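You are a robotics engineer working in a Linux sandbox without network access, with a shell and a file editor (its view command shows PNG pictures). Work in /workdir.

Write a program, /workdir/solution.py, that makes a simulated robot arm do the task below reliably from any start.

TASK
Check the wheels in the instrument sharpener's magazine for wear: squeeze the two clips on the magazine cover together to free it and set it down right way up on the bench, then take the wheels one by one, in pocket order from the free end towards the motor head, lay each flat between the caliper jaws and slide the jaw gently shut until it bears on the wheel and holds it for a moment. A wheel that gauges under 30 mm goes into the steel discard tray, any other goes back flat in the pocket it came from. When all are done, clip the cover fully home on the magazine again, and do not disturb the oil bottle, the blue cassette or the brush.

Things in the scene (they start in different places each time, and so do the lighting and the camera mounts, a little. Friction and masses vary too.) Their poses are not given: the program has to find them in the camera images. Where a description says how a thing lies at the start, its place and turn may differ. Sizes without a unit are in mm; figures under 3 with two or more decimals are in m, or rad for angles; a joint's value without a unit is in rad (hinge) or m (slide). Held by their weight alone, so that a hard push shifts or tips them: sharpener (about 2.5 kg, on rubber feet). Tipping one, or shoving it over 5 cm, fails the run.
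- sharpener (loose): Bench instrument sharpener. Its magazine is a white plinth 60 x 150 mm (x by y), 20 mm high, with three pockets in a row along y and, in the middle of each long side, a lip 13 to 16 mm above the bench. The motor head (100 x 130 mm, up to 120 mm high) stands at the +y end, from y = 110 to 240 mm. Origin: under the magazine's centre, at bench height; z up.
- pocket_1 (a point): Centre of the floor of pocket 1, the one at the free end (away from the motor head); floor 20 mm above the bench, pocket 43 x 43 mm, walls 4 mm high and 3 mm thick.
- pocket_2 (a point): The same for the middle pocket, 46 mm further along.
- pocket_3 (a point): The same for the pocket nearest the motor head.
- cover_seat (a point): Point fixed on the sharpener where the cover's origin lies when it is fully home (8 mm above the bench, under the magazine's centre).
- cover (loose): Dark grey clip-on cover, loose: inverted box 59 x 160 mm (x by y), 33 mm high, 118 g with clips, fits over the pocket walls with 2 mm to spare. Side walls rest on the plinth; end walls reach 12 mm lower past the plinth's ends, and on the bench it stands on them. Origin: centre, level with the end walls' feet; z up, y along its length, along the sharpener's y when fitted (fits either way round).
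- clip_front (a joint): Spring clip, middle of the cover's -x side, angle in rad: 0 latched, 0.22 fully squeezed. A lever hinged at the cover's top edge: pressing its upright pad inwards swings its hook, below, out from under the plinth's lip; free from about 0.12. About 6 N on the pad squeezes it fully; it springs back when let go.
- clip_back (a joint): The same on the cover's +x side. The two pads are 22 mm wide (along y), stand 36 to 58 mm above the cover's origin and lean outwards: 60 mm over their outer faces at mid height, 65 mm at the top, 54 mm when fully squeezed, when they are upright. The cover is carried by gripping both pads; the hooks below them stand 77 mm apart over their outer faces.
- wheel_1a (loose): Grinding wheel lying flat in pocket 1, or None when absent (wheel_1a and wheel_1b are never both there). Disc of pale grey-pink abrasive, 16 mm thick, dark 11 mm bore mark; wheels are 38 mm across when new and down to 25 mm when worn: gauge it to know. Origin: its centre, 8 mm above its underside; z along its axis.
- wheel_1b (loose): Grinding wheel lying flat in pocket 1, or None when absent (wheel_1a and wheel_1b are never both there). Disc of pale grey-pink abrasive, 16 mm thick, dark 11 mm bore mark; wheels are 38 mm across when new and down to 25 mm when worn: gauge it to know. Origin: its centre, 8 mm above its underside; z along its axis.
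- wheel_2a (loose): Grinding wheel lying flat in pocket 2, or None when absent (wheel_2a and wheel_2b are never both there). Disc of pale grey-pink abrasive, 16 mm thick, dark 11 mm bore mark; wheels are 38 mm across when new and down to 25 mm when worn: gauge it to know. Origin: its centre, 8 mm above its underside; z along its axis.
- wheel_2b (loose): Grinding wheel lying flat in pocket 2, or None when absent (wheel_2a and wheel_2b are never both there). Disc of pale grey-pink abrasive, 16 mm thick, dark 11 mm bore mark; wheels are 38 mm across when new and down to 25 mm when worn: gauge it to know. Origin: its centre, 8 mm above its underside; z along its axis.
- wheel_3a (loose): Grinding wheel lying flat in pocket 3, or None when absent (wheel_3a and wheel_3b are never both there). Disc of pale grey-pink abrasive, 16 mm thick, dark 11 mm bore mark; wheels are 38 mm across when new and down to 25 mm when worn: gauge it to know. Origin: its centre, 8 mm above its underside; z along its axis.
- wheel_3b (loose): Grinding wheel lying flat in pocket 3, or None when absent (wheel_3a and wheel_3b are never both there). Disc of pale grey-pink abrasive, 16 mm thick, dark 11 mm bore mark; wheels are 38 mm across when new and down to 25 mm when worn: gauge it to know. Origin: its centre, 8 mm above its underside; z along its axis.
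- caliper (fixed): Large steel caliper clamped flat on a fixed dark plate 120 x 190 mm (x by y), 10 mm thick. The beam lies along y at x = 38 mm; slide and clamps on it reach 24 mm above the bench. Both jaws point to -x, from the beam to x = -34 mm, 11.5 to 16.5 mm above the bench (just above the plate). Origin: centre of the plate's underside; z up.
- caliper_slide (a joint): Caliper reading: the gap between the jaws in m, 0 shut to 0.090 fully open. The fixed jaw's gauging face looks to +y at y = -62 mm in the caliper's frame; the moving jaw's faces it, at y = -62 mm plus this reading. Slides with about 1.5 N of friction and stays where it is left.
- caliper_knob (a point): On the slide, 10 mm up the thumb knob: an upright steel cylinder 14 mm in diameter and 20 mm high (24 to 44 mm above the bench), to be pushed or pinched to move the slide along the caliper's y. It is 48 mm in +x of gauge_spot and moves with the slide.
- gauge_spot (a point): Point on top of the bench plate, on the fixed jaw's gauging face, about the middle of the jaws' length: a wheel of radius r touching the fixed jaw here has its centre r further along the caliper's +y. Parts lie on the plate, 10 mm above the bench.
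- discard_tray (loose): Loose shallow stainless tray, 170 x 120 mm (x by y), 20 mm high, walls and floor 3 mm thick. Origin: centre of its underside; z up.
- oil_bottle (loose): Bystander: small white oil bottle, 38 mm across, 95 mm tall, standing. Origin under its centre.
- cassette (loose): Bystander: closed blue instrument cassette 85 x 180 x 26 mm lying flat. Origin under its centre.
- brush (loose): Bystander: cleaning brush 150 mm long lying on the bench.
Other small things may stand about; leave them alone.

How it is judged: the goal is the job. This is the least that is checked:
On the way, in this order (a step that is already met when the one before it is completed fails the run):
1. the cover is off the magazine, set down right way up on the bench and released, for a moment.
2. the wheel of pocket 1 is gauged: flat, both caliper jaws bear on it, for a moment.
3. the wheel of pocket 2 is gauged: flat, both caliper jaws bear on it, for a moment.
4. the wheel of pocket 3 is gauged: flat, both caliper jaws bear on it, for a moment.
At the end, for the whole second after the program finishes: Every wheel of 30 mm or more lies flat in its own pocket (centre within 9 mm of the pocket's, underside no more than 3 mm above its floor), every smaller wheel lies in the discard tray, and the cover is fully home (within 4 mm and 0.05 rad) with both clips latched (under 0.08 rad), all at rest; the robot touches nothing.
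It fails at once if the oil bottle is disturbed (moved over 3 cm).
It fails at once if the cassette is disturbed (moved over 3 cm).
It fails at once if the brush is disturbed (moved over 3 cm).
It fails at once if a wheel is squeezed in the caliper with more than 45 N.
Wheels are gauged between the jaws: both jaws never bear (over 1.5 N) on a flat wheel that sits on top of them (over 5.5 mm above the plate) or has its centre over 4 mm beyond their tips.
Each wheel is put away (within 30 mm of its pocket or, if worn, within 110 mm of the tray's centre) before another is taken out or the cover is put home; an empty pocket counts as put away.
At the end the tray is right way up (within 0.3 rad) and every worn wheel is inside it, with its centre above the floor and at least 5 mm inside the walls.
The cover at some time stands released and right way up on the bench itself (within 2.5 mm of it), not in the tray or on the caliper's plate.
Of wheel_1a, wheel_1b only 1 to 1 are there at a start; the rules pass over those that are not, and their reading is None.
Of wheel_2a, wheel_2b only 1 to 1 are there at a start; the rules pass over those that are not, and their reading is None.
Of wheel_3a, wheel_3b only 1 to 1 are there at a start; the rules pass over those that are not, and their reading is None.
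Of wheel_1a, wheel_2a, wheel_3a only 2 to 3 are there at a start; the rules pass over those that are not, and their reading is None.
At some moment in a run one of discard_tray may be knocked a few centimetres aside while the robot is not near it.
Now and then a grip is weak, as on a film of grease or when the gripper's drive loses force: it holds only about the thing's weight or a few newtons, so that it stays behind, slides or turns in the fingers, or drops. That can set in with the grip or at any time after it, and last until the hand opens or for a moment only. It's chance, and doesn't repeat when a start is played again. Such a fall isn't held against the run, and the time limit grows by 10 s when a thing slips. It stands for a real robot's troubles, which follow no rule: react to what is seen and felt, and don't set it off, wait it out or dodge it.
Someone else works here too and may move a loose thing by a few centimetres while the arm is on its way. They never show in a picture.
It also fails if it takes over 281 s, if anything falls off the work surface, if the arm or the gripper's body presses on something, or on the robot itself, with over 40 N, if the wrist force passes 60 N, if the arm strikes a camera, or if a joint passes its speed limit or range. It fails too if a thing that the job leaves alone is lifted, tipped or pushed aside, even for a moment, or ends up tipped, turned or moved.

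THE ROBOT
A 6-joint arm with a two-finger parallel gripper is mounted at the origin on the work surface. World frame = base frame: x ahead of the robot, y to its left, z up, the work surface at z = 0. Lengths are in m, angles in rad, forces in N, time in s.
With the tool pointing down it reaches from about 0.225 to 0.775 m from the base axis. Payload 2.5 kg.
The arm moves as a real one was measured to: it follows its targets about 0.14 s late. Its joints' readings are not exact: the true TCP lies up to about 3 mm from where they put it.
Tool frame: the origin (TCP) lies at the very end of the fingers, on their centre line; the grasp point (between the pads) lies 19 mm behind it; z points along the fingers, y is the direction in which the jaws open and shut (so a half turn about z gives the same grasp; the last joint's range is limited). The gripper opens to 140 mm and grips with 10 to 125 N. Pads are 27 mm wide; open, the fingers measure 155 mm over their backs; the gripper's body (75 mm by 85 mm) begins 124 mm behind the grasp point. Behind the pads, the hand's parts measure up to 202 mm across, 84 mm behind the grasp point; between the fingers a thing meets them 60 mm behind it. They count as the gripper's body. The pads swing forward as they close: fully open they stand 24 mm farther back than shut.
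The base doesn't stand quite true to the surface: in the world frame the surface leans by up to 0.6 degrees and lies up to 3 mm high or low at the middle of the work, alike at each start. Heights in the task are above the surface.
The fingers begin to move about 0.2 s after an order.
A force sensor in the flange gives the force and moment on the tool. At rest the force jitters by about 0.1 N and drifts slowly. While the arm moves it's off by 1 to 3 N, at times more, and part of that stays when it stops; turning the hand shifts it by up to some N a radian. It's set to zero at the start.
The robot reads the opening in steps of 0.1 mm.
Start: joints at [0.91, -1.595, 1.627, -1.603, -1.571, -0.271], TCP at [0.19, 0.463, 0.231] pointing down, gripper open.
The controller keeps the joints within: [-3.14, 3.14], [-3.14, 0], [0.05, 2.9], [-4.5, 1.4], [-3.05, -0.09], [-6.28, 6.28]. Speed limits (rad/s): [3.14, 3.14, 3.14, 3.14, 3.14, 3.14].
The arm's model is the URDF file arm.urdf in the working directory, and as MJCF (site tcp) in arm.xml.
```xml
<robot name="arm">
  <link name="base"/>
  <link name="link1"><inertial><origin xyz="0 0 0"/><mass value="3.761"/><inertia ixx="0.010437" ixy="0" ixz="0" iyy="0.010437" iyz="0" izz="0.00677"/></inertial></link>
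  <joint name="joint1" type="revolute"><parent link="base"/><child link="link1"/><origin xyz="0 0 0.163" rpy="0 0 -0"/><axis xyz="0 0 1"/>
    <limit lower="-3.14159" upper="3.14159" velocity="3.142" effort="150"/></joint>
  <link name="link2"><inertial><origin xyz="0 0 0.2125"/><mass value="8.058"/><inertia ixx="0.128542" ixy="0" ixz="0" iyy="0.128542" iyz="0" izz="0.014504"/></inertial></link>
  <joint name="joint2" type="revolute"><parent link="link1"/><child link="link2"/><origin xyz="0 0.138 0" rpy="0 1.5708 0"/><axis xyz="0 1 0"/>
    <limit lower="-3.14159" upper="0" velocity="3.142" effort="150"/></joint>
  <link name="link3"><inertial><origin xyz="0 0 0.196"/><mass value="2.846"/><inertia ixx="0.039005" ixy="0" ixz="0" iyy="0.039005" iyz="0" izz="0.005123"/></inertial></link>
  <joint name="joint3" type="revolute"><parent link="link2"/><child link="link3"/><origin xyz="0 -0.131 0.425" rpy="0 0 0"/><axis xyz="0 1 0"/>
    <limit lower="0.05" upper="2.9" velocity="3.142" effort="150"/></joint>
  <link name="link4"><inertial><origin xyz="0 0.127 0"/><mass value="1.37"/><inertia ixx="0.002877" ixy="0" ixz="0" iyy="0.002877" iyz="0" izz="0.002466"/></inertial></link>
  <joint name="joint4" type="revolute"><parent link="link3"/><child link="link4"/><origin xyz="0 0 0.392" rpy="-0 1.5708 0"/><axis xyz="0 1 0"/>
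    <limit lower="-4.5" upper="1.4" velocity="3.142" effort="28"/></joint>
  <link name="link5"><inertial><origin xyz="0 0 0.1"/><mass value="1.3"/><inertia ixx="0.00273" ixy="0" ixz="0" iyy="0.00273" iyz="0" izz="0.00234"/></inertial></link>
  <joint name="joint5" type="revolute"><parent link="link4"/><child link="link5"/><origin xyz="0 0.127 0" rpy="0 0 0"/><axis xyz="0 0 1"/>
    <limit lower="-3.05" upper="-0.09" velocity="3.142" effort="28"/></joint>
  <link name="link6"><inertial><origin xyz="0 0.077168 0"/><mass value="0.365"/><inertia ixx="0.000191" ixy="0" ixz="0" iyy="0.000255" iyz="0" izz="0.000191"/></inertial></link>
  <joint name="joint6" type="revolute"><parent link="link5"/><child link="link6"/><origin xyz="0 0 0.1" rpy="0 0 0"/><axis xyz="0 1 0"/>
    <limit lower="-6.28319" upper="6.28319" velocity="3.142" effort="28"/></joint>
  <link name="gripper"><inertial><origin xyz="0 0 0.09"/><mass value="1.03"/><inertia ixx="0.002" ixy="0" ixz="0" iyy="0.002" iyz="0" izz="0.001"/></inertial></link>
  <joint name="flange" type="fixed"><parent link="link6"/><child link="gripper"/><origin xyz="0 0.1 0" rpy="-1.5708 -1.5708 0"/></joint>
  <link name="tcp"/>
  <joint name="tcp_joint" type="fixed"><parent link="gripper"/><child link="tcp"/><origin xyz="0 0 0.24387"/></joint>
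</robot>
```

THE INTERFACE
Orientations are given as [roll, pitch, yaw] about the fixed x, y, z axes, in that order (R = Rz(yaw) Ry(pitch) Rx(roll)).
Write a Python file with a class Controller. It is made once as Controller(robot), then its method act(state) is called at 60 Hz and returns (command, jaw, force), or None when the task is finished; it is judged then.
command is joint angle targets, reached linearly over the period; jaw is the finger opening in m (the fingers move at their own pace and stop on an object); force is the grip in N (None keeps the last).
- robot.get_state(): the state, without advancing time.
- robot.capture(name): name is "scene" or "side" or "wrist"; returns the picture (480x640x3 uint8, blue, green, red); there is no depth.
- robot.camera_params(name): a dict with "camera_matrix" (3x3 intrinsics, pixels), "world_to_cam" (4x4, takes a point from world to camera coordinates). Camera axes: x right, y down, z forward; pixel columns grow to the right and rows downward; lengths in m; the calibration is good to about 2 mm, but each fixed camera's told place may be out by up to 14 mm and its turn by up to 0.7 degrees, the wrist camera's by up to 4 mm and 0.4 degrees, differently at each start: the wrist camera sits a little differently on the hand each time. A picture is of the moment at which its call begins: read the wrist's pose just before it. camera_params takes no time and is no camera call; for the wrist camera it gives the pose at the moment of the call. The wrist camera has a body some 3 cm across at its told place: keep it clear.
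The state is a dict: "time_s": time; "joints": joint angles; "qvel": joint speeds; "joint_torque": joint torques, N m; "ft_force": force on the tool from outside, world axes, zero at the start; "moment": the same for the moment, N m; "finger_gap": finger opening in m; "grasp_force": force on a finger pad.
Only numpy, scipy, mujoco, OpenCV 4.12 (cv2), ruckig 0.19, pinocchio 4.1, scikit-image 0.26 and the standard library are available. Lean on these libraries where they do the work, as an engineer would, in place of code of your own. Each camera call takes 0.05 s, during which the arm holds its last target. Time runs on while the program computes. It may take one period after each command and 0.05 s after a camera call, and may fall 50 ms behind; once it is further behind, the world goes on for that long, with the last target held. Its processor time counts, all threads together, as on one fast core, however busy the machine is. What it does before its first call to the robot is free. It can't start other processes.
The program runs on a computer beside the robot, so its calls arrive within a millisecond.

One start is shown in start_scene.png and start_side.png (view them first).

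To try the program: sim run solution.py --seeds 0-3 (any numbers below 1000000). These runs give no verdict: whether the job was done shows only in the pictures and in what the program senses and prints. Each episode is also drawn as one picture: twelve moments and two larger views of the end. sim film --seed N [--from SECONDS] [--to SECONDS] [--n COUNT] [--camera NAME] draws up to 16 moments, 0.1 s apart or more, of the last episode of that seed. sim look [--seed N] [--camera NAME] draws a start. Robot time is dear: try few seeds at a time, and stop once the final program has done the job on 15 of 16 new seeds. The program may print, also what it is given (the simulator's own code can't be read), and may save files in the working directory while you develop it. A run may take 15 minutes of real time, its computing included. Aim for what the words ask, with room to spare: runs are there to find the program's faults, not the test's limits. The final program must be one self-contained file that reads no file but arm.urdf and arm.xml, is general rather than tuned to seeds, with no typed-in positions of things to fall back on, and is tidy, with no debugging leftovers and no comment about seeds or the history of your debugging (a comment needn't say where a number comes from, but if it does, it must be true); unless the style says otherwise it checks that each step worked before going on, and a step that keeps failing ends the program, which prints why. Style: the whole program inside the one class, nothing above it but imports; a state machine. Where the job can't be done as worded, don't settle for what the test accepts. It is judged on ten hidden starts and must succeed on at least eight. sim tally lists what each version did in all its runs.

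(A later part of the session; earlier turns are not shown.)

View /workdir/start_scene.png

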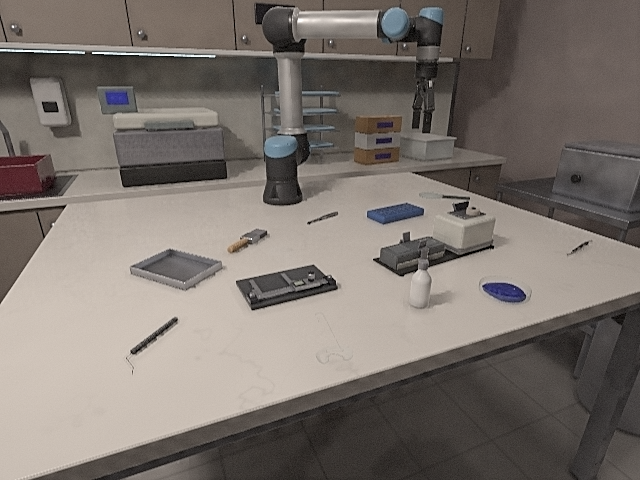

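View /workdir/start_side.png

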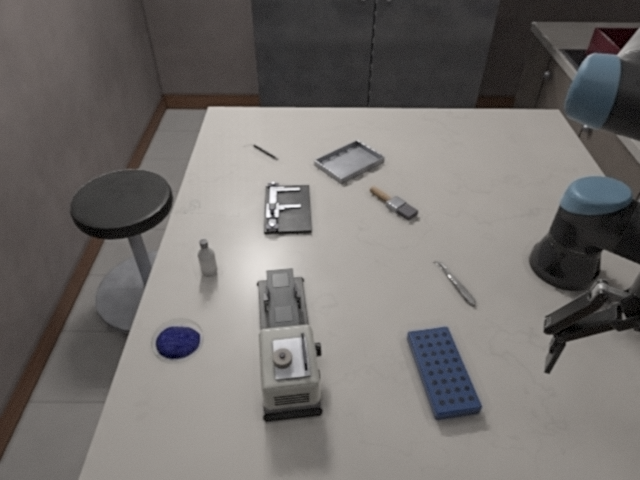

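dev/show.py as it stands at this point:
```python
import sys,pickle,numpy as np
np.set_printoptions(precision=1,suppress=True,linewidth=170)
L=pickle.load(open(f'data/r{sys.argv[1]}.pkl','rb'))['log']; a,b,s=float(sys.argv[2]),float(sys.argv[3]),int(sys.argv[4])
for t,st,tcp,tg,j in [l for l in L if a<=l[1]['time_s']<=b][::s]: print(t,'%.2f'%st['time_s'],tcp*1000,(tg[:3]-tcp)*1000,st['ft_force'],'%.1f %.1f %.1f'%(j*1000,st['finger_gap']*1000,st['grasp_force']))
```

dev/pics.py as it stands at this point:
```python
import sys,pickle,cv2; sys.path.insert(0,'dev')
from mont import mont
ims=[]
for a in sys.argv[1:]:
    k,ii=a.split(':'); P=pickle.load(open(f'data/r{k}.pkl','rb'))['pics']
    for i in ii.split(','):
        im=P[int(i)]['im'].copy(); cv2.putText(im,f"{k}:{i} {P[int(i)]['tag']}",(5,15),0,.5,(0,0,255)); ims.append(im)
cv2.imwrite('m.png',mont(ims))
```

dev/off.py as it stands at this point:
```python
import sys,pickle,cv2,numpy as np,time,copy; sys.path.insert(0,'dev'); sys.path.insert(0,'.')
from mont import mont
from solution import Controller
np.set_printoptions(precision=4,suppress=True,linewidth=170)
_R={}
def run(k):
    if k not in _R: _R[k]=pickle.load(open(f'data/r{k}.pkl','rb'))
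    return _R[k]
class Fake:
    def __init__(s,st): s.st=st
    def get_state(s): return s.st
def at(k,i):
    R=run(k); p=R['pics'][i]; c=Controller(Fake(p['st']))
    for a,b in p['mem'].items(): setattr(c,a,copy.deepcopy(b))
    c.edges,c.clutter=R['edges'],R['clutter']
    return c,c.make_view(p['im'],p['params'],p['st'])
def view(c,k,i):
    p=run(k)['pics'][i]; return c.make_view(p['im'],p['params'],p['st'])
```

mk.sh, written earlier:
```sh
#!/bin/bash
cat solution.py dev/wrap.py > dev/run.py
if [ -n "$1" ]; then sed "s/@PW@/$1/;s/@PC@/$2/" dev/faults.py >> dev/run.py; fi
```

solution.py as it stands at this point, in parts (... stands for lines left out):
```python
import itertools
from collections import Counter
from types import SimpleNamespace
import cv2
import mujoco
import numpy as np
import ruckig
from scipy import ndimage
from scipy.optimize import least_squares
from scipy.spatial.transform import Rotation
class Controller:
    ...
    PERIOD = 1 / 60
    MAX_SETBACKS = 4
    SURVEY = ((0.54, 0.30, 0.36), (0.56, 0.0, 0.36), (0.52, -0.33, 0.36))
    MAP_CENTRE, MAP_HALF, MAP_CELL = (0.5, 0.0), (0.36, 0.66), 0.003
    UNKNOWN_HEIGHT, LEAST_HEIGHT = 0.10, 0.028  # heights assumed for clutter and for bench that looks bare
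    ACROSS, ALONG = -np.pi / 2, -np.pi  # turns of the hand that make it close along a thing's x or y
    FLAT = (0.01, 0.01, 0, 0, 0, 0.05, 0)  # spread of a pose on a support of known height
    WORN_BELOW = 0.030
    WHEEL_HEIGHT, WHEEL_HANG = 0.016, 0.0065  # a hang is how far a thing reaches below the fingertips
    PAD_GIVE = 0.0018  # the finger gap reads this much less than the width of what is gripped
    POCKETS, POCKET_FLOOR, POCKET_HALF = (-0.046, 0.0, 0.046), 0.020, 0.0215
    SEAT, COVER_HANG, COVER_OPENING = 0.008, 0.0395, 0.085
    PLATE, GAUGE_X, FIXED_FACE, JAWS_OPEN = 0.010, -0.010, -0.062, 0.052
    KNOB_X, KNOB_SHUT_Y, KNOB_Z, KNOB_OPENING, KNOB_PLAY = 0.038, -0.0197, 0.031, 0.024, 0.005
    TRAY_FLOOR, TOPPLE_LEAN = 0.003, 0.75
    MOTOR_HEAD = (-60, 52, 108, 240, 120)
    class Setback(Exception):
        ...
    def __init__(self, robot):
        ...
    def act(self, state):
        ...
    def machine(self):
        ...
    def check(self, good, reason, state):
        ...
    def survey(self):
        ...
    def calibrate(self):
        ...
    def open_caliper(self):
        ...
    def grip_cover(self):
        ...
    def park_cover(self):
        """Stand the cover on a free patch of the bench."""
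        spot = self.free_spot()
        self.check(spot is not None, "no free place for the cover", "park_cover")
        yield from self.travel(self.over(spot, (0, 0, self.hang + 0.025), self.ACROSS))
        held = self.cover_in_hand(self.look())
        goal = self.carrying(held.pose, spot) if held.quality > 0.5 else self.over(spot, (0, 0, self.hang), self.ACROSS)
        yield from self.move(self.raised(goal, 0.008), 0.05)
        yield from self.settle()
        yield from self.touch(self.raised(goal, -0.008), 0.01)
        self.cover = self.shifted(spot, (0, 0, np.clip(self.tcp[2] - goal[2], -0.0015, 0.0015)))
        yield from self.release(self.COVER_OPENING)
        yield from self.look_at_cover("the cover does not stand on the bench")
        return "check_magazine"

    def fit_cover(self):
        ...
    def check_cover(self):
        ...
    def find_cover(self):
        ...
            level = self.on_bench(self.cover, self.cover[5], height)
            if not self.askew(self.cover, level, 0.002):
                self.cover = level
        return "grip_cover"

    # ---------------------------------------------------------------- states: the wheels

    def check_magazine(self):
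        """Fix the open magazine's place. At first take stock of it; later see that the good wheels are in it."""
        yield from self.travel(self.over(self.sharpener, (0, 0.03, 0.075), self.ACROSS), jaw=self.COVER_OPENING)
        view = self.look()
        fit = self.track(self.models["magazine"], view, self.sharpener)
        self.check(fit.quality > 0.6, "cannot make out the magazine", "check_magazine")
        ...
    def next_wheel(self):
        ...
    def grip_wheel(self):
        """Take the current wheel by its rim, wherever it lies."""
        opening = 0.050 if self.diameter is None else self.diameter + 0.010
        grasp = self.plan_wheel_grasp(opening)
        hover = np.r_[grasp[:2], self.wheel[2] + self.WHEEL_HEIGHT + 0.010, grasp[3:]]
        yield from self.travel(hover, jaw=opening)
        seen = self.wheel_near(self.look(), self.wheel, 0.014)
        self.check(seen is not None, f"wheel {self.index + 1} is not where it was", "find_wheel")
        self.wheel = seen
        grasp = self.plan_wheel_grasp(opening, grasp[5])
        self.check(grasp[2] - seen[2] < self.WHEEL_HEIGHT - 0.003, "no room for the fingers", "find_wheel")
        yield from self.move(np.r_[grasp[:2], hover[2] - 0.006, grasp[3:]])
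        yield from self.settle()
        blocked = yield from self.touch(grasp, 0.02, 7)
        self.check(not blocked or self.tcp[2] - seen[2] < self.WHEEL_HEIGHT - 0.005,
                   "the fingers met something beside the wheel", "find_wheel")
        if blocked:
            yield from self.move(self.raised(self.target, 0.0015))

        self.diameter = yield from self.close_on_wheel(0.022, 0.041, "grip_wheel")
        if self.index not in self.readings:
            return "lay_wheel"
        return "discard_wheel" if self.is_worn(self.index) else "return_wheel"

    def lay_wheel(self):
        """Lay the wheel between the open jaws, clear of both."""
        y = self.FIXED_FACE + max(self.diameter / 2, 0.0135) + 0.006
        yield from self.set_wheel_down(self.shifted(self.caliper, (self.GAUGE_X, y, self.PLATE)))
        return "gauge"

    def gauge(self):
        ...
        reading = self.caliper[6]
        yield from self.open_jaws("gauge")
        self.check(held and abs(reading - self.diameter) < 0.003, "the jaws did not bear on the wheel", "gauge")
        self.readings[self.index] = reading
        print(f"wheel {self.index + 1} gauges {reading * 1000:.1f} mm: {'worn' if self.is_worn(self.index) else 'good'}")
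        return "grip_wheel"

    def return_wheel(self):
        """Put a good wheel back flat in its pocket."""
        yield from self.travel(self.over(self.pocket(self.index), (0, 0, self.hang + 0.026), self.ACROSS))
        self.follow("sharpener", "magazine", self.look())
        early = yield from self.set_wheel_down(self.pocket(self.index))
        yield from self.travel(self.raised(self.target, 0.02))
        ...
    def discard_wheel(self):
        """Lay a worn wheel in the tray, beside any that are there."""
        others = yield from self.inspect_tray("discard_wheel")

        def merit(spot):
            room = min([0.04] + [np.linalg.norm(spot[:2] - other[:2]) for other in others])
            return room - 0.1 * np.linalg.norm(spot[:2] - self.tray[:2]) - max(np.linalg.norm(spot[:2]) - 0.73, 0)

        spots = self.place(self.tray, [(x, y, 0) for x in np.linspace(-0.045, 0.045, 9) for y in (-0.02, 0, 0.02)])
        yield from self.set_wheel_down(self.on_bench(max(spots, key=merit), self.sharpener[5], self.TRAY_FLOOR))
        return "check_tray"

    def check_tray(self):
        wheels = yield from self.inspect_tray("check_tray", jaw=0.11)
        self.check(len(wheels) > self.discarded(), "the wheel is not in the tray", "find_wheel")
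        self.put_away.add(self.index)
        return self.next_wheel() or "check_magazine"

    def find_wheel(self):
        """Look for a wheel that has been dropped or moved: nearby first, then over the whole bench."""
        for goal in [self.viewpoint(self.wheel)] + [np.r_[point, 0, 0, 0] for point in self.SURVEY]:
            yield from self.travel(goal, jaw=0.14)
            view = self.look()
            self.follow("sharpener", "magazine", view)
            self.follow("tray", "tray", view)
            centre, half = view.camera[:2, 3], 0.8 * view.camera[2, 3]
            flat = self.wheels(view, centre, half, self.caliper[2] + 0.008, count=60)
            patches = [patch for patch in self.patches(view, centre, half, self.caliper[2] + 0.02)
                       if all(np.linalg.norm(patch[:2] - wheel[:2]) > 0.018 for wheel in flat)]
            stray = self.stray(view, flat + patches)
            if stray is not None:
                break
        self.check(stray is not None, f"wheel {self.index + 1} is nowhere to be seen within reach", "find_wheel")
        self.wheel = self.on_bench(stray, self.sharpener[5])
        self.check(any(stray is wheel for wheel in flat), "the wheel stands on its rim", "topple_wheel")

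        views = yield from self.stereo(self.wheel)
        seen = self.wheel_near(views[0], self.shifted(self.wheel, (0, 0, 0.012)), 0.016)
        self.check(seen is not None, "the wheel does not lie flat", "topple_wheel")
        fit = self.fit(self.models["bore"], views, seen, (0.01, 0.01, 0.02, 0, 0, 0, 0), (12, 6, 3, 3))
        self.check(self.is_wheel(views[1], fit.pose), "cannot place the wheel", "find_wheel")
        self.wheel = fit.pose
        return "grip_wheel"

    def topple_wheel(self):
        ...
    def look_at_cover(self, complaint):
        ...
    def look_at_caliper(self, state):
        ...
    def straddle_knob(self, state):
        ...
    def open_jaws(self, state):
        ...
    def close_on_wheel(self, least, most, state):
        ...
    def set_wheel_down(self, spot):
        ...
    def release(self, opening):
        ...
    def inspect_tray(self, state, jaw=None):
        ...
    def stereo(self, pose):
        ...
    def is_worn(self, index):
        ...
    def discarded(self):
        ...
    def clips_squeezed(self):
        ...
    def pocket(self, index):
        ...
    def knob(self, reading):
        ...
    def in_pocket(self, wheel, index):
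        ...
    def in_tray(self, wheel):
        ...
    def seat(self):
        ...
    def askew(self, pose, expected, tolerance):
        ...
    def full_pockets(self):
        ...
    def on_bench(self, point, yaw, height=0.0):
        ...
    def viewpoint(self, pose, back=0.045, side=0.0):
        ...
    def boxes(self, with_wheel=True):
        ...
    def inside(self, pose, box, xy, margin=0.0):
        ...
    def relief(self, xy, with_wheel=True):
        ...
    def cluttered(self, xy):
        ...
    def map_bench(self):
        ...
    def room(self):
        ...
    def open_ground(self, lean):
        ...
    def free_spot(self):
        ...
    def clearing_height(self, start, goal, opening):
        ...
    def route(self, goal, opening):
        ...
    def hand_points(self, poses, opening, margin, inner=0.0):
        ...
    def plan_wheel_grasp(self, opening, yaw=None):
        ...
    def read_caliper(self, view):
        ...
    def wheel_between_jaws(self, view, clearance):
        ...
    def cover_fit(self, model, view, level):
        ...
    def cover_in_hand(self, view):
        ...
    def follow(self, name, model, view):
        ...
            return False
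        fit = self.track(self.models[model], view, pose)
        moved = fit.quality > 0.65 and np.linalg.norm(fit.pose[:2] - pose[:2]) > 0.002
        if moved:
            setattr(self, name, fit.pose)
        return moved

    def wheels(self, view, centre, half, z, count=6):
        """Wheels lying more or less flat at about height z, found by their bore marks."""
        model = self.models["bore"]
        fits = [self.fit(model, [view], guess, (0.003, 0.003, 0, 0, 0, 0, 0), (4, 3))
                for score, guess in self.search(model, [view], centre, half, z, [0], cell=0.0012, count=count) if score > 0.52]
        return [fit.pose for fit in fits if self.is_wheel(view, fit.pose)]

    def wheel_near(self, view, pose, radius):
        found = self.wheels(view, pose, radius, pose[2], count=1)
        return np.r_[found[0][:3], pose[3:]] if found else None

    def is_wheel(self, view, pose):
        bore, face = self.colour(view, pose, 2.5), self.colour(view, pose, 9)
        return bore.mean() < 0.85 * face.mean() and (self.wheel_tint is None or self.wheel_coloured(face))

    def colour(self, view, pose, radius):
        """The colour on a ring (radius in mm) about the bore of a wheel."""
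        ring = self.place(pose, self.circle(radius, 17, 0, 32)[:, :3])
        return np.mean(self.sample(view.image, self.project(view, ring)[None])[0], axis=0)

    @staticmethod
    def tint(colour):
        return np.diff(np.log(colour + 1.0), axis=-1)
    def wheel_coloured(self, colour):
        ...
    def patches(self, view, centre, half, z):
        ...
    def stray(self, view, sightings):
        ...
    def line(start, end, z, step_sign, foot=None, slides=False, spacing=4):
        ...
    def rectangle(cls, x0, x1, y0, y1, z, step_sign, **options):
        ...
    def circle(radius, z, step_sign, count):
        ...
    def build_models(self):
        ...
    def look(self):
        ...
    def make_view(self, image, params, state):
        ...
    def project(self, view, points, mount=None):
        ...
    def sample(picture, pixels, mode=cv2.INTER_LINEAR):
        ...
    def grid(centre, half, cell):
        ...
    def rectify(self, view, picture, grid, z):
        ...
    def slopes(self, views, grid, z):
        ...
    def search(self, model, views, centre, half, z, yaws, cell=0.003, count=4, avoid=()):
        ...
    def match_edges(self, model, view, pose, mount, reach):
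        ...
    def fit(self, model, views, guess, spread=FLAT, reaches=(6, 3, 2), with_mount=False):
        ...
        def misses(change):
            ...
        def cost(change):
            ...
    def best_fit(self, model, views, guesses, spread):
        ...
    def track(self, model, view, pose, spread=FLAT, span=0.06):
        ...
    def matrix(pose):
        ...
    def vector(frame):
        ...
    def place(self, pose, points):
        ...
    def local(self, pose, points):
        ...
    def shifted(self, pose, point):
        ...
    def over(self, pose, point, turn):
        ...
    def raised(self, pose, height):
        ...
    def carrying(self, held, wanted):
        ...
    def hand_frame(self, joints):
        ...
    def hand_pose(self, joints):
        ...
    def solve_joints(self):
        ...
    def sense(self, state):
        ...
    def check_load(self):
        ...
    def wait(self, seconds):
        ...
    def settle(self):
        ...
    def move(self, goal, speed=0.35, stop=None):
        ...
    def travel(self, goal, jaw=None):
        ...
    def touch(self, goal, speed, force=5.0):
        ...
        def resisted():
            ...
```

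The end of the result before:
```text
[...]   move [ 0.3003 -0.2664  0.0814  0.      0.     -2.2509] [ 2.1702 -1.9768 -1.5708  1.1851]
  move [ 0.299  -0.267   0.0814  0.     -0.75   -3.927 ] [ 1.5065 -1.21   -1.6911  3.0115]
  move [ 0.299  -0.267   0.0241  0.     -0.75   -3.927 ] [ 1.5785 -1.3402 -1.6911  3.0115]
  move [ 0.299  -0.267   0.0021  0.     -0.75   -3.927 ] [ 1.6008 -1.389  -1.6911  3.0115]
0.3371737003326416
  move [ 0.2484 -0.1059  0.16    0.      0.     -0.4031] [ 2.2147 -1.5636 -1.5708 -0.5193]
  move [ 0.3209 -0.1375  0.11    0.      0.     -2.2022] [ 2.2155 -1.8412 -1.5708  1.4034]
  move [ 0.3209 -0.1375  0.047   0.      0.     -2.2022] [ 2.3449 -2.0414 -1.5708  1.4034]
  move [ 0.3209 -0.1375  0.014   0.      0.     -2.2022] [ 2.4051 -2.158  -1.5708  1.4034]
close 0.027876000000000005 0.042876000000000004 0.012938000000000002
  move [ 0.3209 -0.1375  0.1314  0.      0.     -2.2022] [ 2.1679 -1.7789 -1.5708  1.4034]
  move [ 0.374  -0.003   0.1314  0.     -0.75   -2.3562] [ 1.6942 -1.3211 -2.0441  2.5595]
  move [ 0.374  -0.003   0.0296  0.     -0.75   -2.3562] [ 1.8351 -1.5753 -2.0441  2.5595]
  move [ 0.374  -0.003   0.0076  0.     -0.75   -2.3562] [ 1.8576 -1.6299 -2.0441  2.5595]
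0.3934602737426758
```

```bash
cd /workdir; dev/mk.sh 0.6 0.5; cat dev/rim.py >> dev/run.py; time sim run dev/run.py --seeds 4-5
```

```text
seed 4: ran (171.03 s, 5.58 s of it while the program computed)
  peaks (forces smoothed over 0.04 s; joint_speed as a share of its limit): {'wrist_N': 13.75, 'joint_speed': 0.72}
  printed:
    29.1 INJECT cover [0.6    0.2295 0.0608]
    30.5 s, park_cover: the cover slipped out of the fingers
    wheels in pockets [1, 3]
    [ 0.299 -0.267] 102.39628899525607
    69.2 RIM set
    71.3 s, find_wheel: the wheel stands on its rim
    78.3 INJECT wheel [ 0.3004 -0.2663  0.0634]
    79.4 s, topple_wheel: the wheel slipped out of the fingers
    90.2 s, grip_wheel: no firm grip on the wheel
    wheel 1 gauges 26.0 mm: worn
    wheel 3 gauges 38.2 mm: good
    169.2 s: job done
    saved 8 pics 41 wall in looks 15 total 322
seed 5: ran (172.73 s, 3.52 s of it while the program computed)
  peaks (forces smoothed over 0.04 s; joint_speed as a share of its limit): {'wrist_N': 14.37, 'joint_speed': 0.73}; upsets: ['discard_tray knocked at 22.8 s']
  printed:
    wheels in pockets [2, 3]
    [ 0.281 -0.192] 82.75868534480233
    54.8 RIM set
    57.0 s, find_wheel: the wheel stands on its rim
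    64.5 INJECT wheel [ 0.2882 -0.1888  0.069 ]
    65.6 s, topple_wheel: the wheel slipped out of the fingers
    wheel 2 gauges 34.0 mm: good
    107.0 INJECT wheel [0.6404 0.0192 0.0518]
    108.0 s, lay_wheel: the wheel slipped out of the fingers
    109.8 s, find_wheel: the wheel stands on its rim
    wheel 3 gauges 38.0 mm: good
    171.1 s: job done
    saved 9 pics 43 wall in looks 14 total 332
seed 4 drawn, picture: /workdir/pics/film_20_4.png
seed 5 drawn, picture: /workdir/pics/film_20_5.png
2 run

real	5m38.763s
user	0m0.047s
sys	0m0.017s
```

```bash
cd /workdir; sed -n '/107.0 INJ/,/>> gauge/p' data/r9.txt | cut -c1-130;  sed -n '/79.4 >>/,/>> gauge/p' data/r8.txt | cut -c1-130; python3 dev/show.py 8 89.5 90.3 4; grep -A22 ">> fit_cover" data/r8.txt data/r9.txt | grep -E "touch|release|base" | cut -c1-130; python3 dev/pics.py 9:26,27,28,29,30,42 8:19,22,40
```

View /workdir/m.png

```text
107.0 INJECT [0.6404 0.0192 0.0518]
108.0 >> find_wheel 2
109.8   pic 27
109.8     fit magazine 0.67 [ 0.6277  0.1101 -0.0007 -0.0018  0.0043 -0.1004  0.    ] d [0.7975 0.4993 0.    ] 
109.8     fit magazine 0.67 [ 0.6277  0.1101 -0.0007 -0.0018  0.0043 -0.1004  0.    ] d [-1.2025  2.4966  0.    ] 
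109.8     fit magazine 0.02 [ 0.6258  0.0907 -0.0007 -0.0018  0.0043 -0.0997  0.    ] d [-1.1523 -2.8281  0.    ] 
109.8     fit magazine 0.44 [ 0.6289  0.1218 -0.0007 -0.0018  0.0043 -0.0991  0.    ] d [-0.0218  0.2684  0.    ] 
109.8     fit magazine 0.04 [ 0.6247  0.0802 -0.0007 -0.0018  0.0043 -0.1003  0.    ] d [-0.2207 -1.3349  0.    ] 
109.8     fit bore 1.00 [0.6262 0.1169 0.0074 0.     0.     0.     0.    ] d [-0.8153  0.14    0.    ] 
109.8 !! the wheel stands on its rim
109.8 >> topple_wheel 2
111.0   pic 28
115.5   touch False left 0.08 [ 0.6699 -0.0292  0.0143] gf 0.0
121.0   touch True left 7.01 [ 0.5424 -0.0482  0.0158] gf 20.6
121.0   release gap 36.3 gf 20.63
121.5 >> find_wheel 2
124.3   pic 29
124.3     fit magazine 1.00 [ 0.6274  0.1092 -0.0007 -0.0018  0.0043 -0.0969  0.    ] d [ 0.474  -0.3758  0.    ] 
124.3     fit bore 1.00 [ 0.5434 -0.0387  0.0074  0.      0.      0.      0.    ] d [-0.1627  0.1545  0.    ] 
124.3     fit bore 1.00 [0.6298 0.1138 0.0074 0.     0.     0.     0.    ] d [-0.1861  0.2435  0.    ] 
125.4   pic 30
126.5   pic 31
126.5     fit bore 1.00 [ 0.5438 -0.0399  0.0119  0.      0.      0.      0.    ] d [0.3678 0.0063 0.    ] 
126.5     fit bore 1.00 [ 0.5424 -0.0389 -0.0008 -0.0018  0.0043 -0.0978  0.    ] d [ -1.4427   1.0254 -12.6156] 
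126.5 >> grip_wheel 2
128.9   pic 32
128.9     fit bore 1.00 [ 0.5424 -0.0385 -0.0008  0.      0.      0.      0.    ] d [-0.0171  0.3602  0.    ] 
130.5   touch False left 0.08 [ 0.5424 -0.0385  0.0058] gf 0.0
131.1 >> lay_wheel 2
134.9   touch True left 4.37 [ 0.6521 -0.1819  0.0164] gf 20.1
134.9   release gap 36.2 gf 20.11
135.3 >> gauge 2
79.4 >> find_wheel 0
82.8   pic 19
82.8     fit bore 1.00 [ 0.253  -0.2674  0.007   0.      0.      0.      0.    ] d [-0.0761 -0.6318  0.    ] 
84.2   pic 20
85.3   pic 21
85.3     fit bore 1.00 [ 0.2515 -0.2684  0.0112  0.      0.      0.      0.    ] d [-0.2387  0.179   0.    ] 
85.3     fit bore 1.00 [ 0.2515 -0.2671  0.0003  0.0004  0.0011 -0.183   0.    ] d [ -0.0537   1.309  -10.97  ] 
85.3 >> grip_wheel 0
87.5   pic 22
87.5     fit bore 1.00 [ 0.2513 -0.2663  0.0003  0.      0.      0.      0.    ] d [-0.1932 -0.3598  0.    ] 
89.2   touch False left 0.04 [ 0.2513 -0.2662  0.0068] gf 0.0
89.7   release gap 25.5 gf 4.68
90.2 >> grip_wheel 0
91.0   pic 23
91.0     fit bore 1.00 [ 0.2511 -0.2662  0.0003  0.      0.      0.      0.    ] d [-0.1434  0.046   0.    ] 
92.6   touch False left 0.05 [ 0.2511 -0.2662  0.0068] gf 0.0
93.2 >> lay_wheel 0
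98.5   touch True left 3.81 [ 0.5694 -0.0736  0.0153] gf 20.1
98.5   release gap 24.2 gf 20.08
99.0 >> gauge 0
grip_wheel 89.51 [ 251.4 -266.4    6.9] [-0.1  0.1 -0.1] [8.1 6.8 3.1] 8.0 24.2 19.7
grip_wheel 89.58 [ 251.4 -266.4    6.9] [-0.1  0.2 -0.2] [8.3 6.7 3. ] 8.0 24.2 19.7
grip_wheel 89.64 [ 251.3 -266.4    6.9] [-0.1  0.1 -0.1] [8.4 6.4 1.6] 8.0 24.2 19.7
grip_wheel 89.71 [ 251.3 -266.3    6.8] [-0.   0.  -0.1] [8.6 6.8 0.1] 35.8 25.5 4.7
grip_wheel 89.78 [ 251.3 -266.3    6.8] [-0.  0. -0.] [8.4 6.5 0.5] 35.8 25.9 1.2
grip_wheel 89.84 [ 251.3 -266.3    6.8] [-0.  0. -0.] [8.3 6.5 0.4] 35.8 25.9 1.0
grip_wheel 89.91 [ 251.3 -266.3    6.8] [ 0. -0.  0.] [8.4 6.5 0.2] 35.8 25.9 1.0
grip_wheel 89.97 [ 251.3 -266.2    6.7] [-0. -0.  0.] [8.2 6.5 0.4] 35.8 35.4 0.0
grip_wheel 90.04 [ 251.3 -266.3    6.8] [-0.  0. -0.] [8.4 6.6 0.2] 35.8 35.8 0.0
grip_wheel 90.11 [ 251.3 -266.2    6.7] [-0. -0.  0.] [8.5 6.7 0.3] 35.8 35.8 0.0
grip_wheel 90.17 [ 251.3 -266.2    6.7] [ 0.  -0.   0.1] [8.3 6.6 0.4] 35.8 35.8 0.0
grip_wheel 90.24 [ 251.3 -266.3    6.7] [ 0.  -0.   1.3] [8.5 6.7 0.4] 35.8 35.8 0.0
data/r8.txt-162.0     fit base 0.86 [ 0.6005  0.2296 -0.0008  0.0004  0.0011 -0.1833  0.    ] d [0.11   0.1161 0.    ] 
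data/r8.txt-165.5   touch True left 4.61 [0.6013 0.2302 0.0473] gf 30.3
data/r8.txt-165.5   release gap 51.6 gf 30.26
data/r8.txt-166.5   release gap 61.6 gf 2.04
data/r8.txt-168.1     fit base 1.00 [ 0.6005  0.2295 -0.0008  0.0004  0.0011 -0.1835  0.    ] d [ 0.0461 -0.02    0.    ] 
data/r9.txt-163.8     fit base 0.87 [ 0.6271  0.1094 -0.0007 -0.0018  0.0043 -0.0966  0.    ] d [0.1199 0.0075 0.    ] 
data/r9.txt-167.3   touch True left 4.67 [0.6273 0.1097 0.0474] gf 30.2
data/r9.txt-167.3   release gap 51.6 gf 30.24
data/r9.txt-168.3   release gap 61.6 gf 2.04
```

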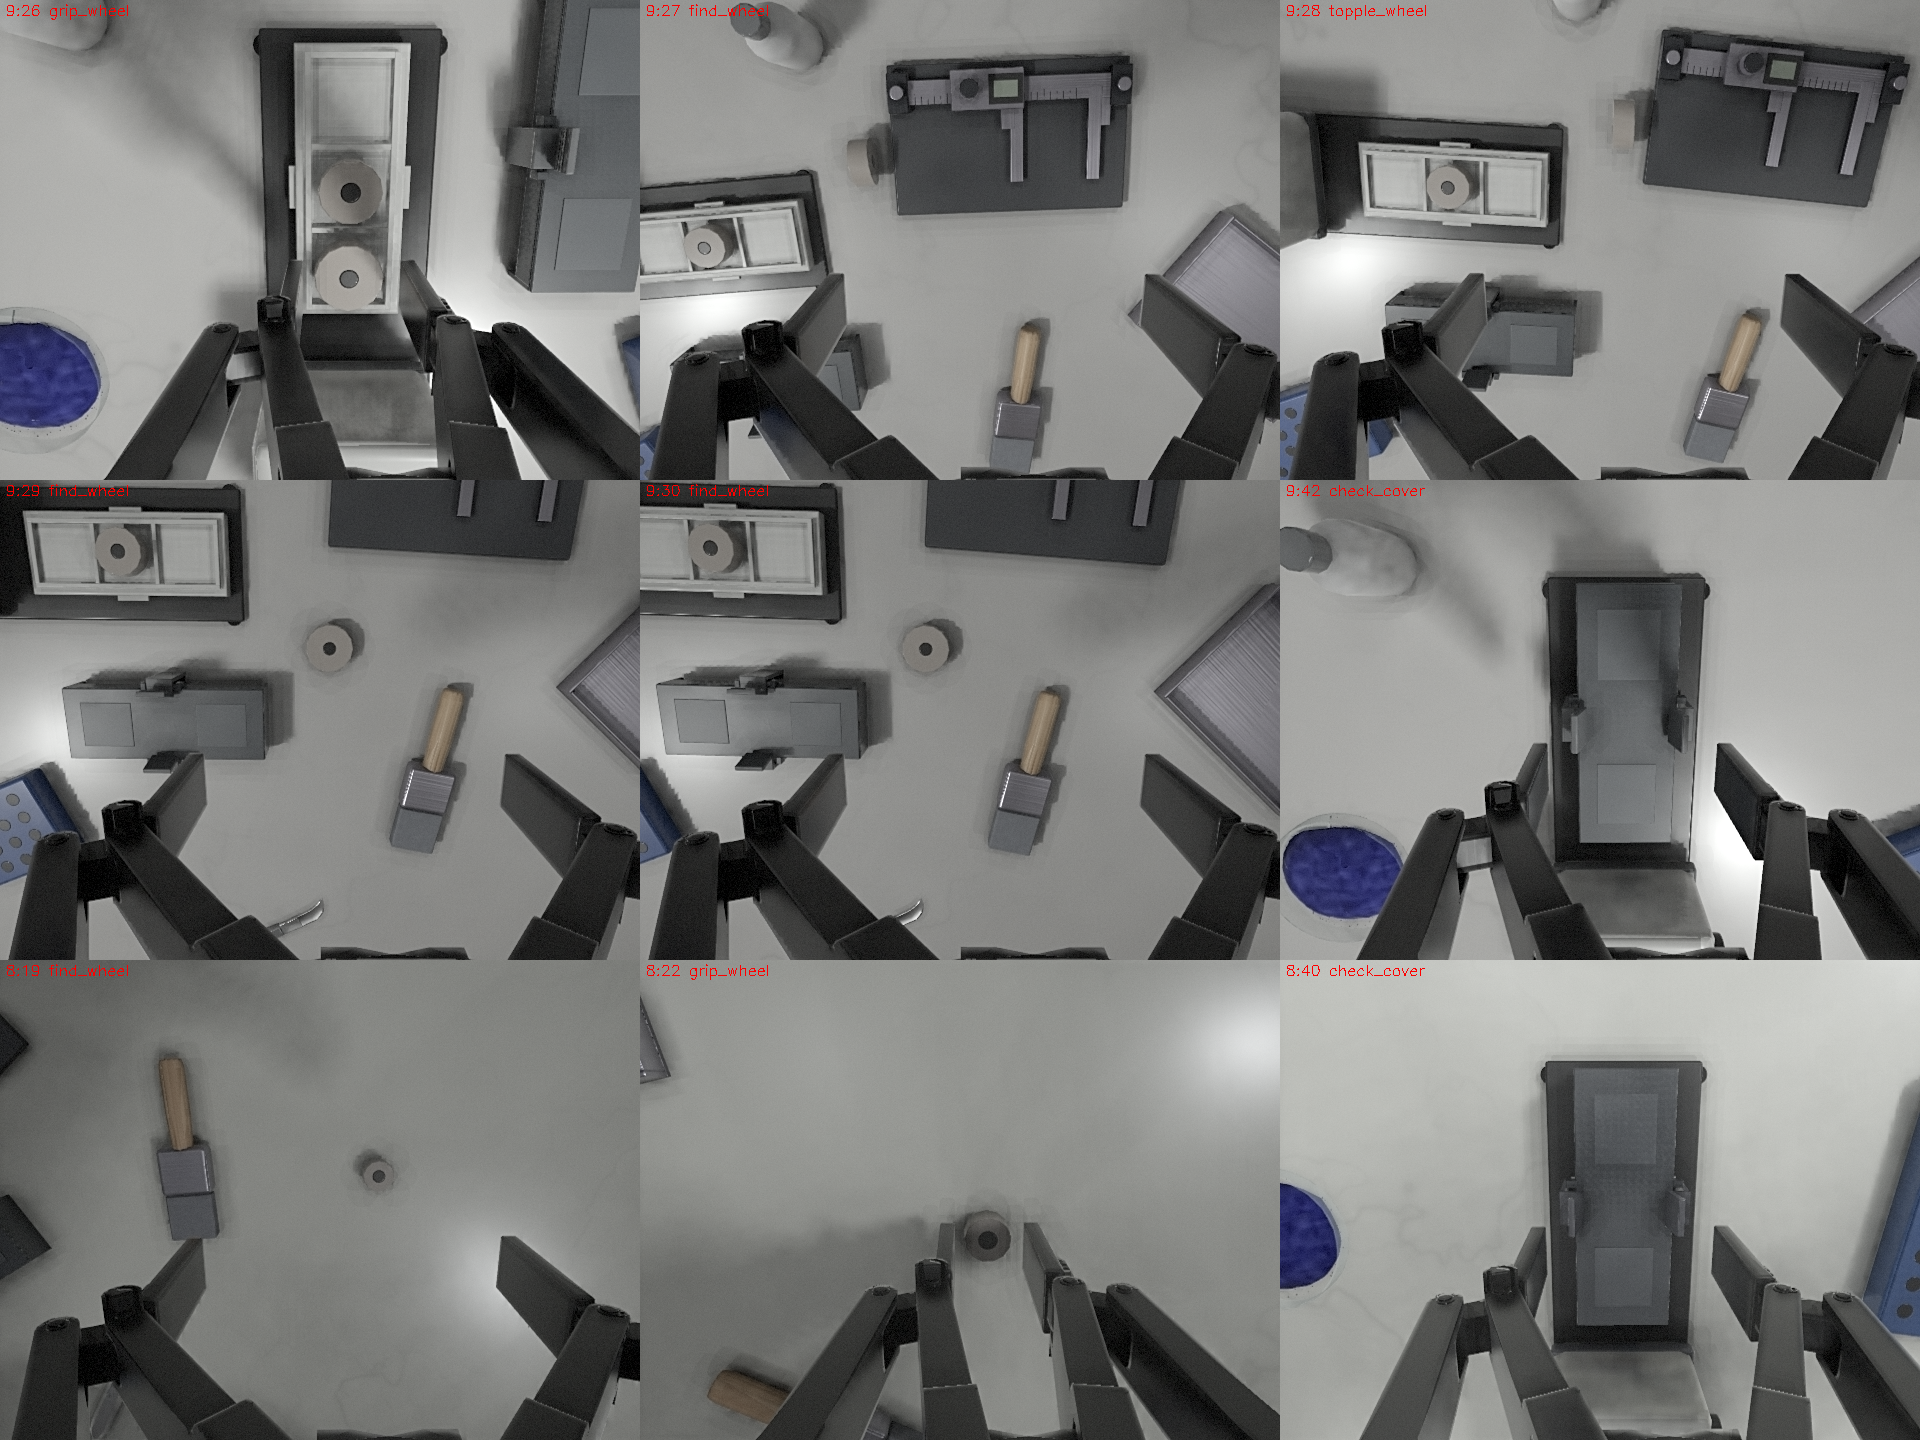

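```bash
cd /workdir; python3 - <<'E'
import re
s=open('solution.py').read()
def rep(a,b):
    global s
    assert s.count(a)==1,(s.count(a),a)
    s=s.replace(a,b)
def method(name,new):
    global s
    m=re.search(r'    def '+name+r'\(.*?(?=\n    def |\n    @|\n    # -----|\Z)',s,re.S); assert m,name
    s=s[:m.start()]+new.strip('\n')+'\n'+s[m.end():]
method('wheels','''
    def wheels(self, view, centre, half, z, count=6):
        """Wheels lying more or less flat at about height z, found by their bore marks."""
        model, found = self.models["bore"], []
        for version in (view, self.by_warmth(view)):
            for score, guess in self.search(model, [version], centre, half, z, [0], cell=0.0012, count=count):
                if score > 0.52 and all(np.linalg.norm(guess[:2] - other[:2]) > 0.015 for other in found):
                    pose = self.fit(model, [version], guess, (0.003, 0.003, 0, 0, 0, 0, 0), (4, 3)).pose
                    if self.is_wheel(view, pose):
                        found.append(pose)
        return found

    def by_warmth(self, view):
        """The view with red-over-blue for brightness, in which a bore mark stays dark even in glare."""
        warmth = self.tint(cv2.GaussianBlur(view.image.astype(np.float32), (0, 0), 1.3)).sum(axis=2)
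        grey = np.clip(100 + 1500 * (warmth - np.median(warmth[::8, ::8])), 0, 300).astype(np.float32)
        return SimpleNamespace(**{**vars(view), "grey": grey})
''')
rep('''        return bore.mean() < 0.85 * face.mean() and (self.wheel_tint is None or self.wheel_coloured(face))''',
'''        marked = bore.mean() < 0.85 * face.mean() or self.tint(bore).sum() < self.tint(face).sum() - 0.025
        return marked and (self.wheel_tint is None or self.wheel_coloured(face))''')
rep('''        fit = self.fit(self.models["bore"], views, seen, (0.01''','''        versions = views + [self.by_warmth(view) for view in views]
        fit = self.fit(self.models["bore"], versions, seen, (0.01''')
rep('''        yield from self.set_wheel_down(self.shifted(self.caliper, (self.GAUGE_X, y, self.PLATE)))
''','''        early = yield from self.set_wheel_down(self.shifted(self.caliper, (self.GAUGE_X, y, self.PLATE)))
        self.check(early < 0.004, "the wheel may have landed on a jaw", "grip_wheel")
''')
open('solution.py','w').write(s)
E
cat > dev/t13.py <<'E'
from off import *
for k in (0,2,3,4,5,8,9):
    P=run(k)['pics']; R=[]
    for i,p in enumerate(P):
        if p['tag'] not in('grip_wheel','gauge','return_wheel') or (k,i) in((4,30),): continue
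        c,v=at(k,i)
        if c.load or c.wheel is None: continue
        r=[]
        for u in (v,c.by_warmth(v)):
            sc,g=c.search(c.models['bore'],[u],c.wheel,.02,c.wheel[2],[0],cell=.0012,count=1)[0]; r.append((sc,c.fit(c.models['bore'],[u],g,(.003,.003,0,0,0,0,0),(4,3)).pose))
        b,f=c.colour(v,r[0][1],2.5),c.colour(v,r[0][1],9)
        R.append([r[0][0],r[1][0],1000*np.linalg.norm(r[0][1]-r[1][1]),b.mean()/f.mean(),c.tint(f).sum()-c.tint(b).sum()])
    R=np.array(R); print(k,len(R),R.min(0).round(3),R.max(0).round(3))
for k in (5,8,9,6,7):
    for i,p in enumerate(run(k)['pics']):
        if p['tag'] in('find_wheel','check_magazine','check_tray'):
            c,v=at(k,i); t=time.time()
            if p['tag']=='check_magazine': print(k,i,'mag',[c.wheel_near(v,c.pocket(j),.012) is not None for j in range(3)]); continue
            ce,h=v.camera[:2,3],.8*v.camera[2,3]; flat=c.wheels(v,ce,h,.008,60); print(k,i,[f[:2].round(3).tolist() for f in flat],'%.2f'%(time.time()-t))
E
python3 dev/t13.py
```

```text
0 19 [0.721 0.731 1.287 0.455 0.063] [0.797 0.785 1.757 0.571 0.071]
2 7 [0.764 0.734 0.071 0.398 0.059] [0.824 0.787 1.524 0.582 0.075]
3 14 [0.714 0.616 1.234 0.407 0.057] [0.804 0.729 2.291 0.485 0.075]
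4 7 [0.724 0.677 1.186 0.47  0.042] [0.799 0.796 1.55  0.52  0.068]
5 18 [0.653 0.666 0.132 0.417 0.065] [0.811 0.744 1.638 0.525 0.082]
8 13 [0.749 0.63  1.032 0.462 0.043] [0.801 0.796 1.591 0.534 0.077]
9 14 [0.715 0.683 1.298 0.413 0.058] [0.81  0.735 1.597 0.623 0.069]
5 12 mag [True, True, True]
5 14 [[0.671, -0.157]] 0.27
5 15 [[0.671, -0.156]] 0.12
5 16 [[0.671, -0.154], [0.634, 0.163]] 0.14
5 38 [[0.387, -0.39]] 0.09
5 39 mag [True, True, False]
8 15 mag [True, False, True]
8 17 [] 0.16
8 19 [[0.253, -0.267]] 0.12
8 20 [[0.251, -0.268]] 0.12
8 21 [[0.253, -0.267]] 0.11
8 29 [[0.464, -0.468]] 0.10
8 37 mag [False, False, True]
9 12 mag [False, True, True]
9 14 [] 0.17
9 16 [[0.262, -0.187]] 0.14
9 17 [[0.26, -0.188]] 0.12
9 18 [[0.261, -0.186]] 0.14
9 27 [[0.626, 0.117]] 0.13
9 29 [[0.543, -0.039], [0.63, 0.114]] 0.15
9 30 [[0.543, -0.04], [0.63, 0.114]] 0.17
9 31 [[0.629, 0.112], [0.543, -0.038]] 0.17
9 39 mag [False, True, True]
6 12 mag [False, True, True]
6 14 [] 0.42
6 16 [] 0.11
6 18 [] 0.12
6 20 [] 0.13
6 22 [] 0.11
7 15 mag [True, False, True]
7 17 [] 0.34
7 19 [] 0.13
7 21 [] 0.13
7 23 [] 0.13
7 25 [] 0.13
```

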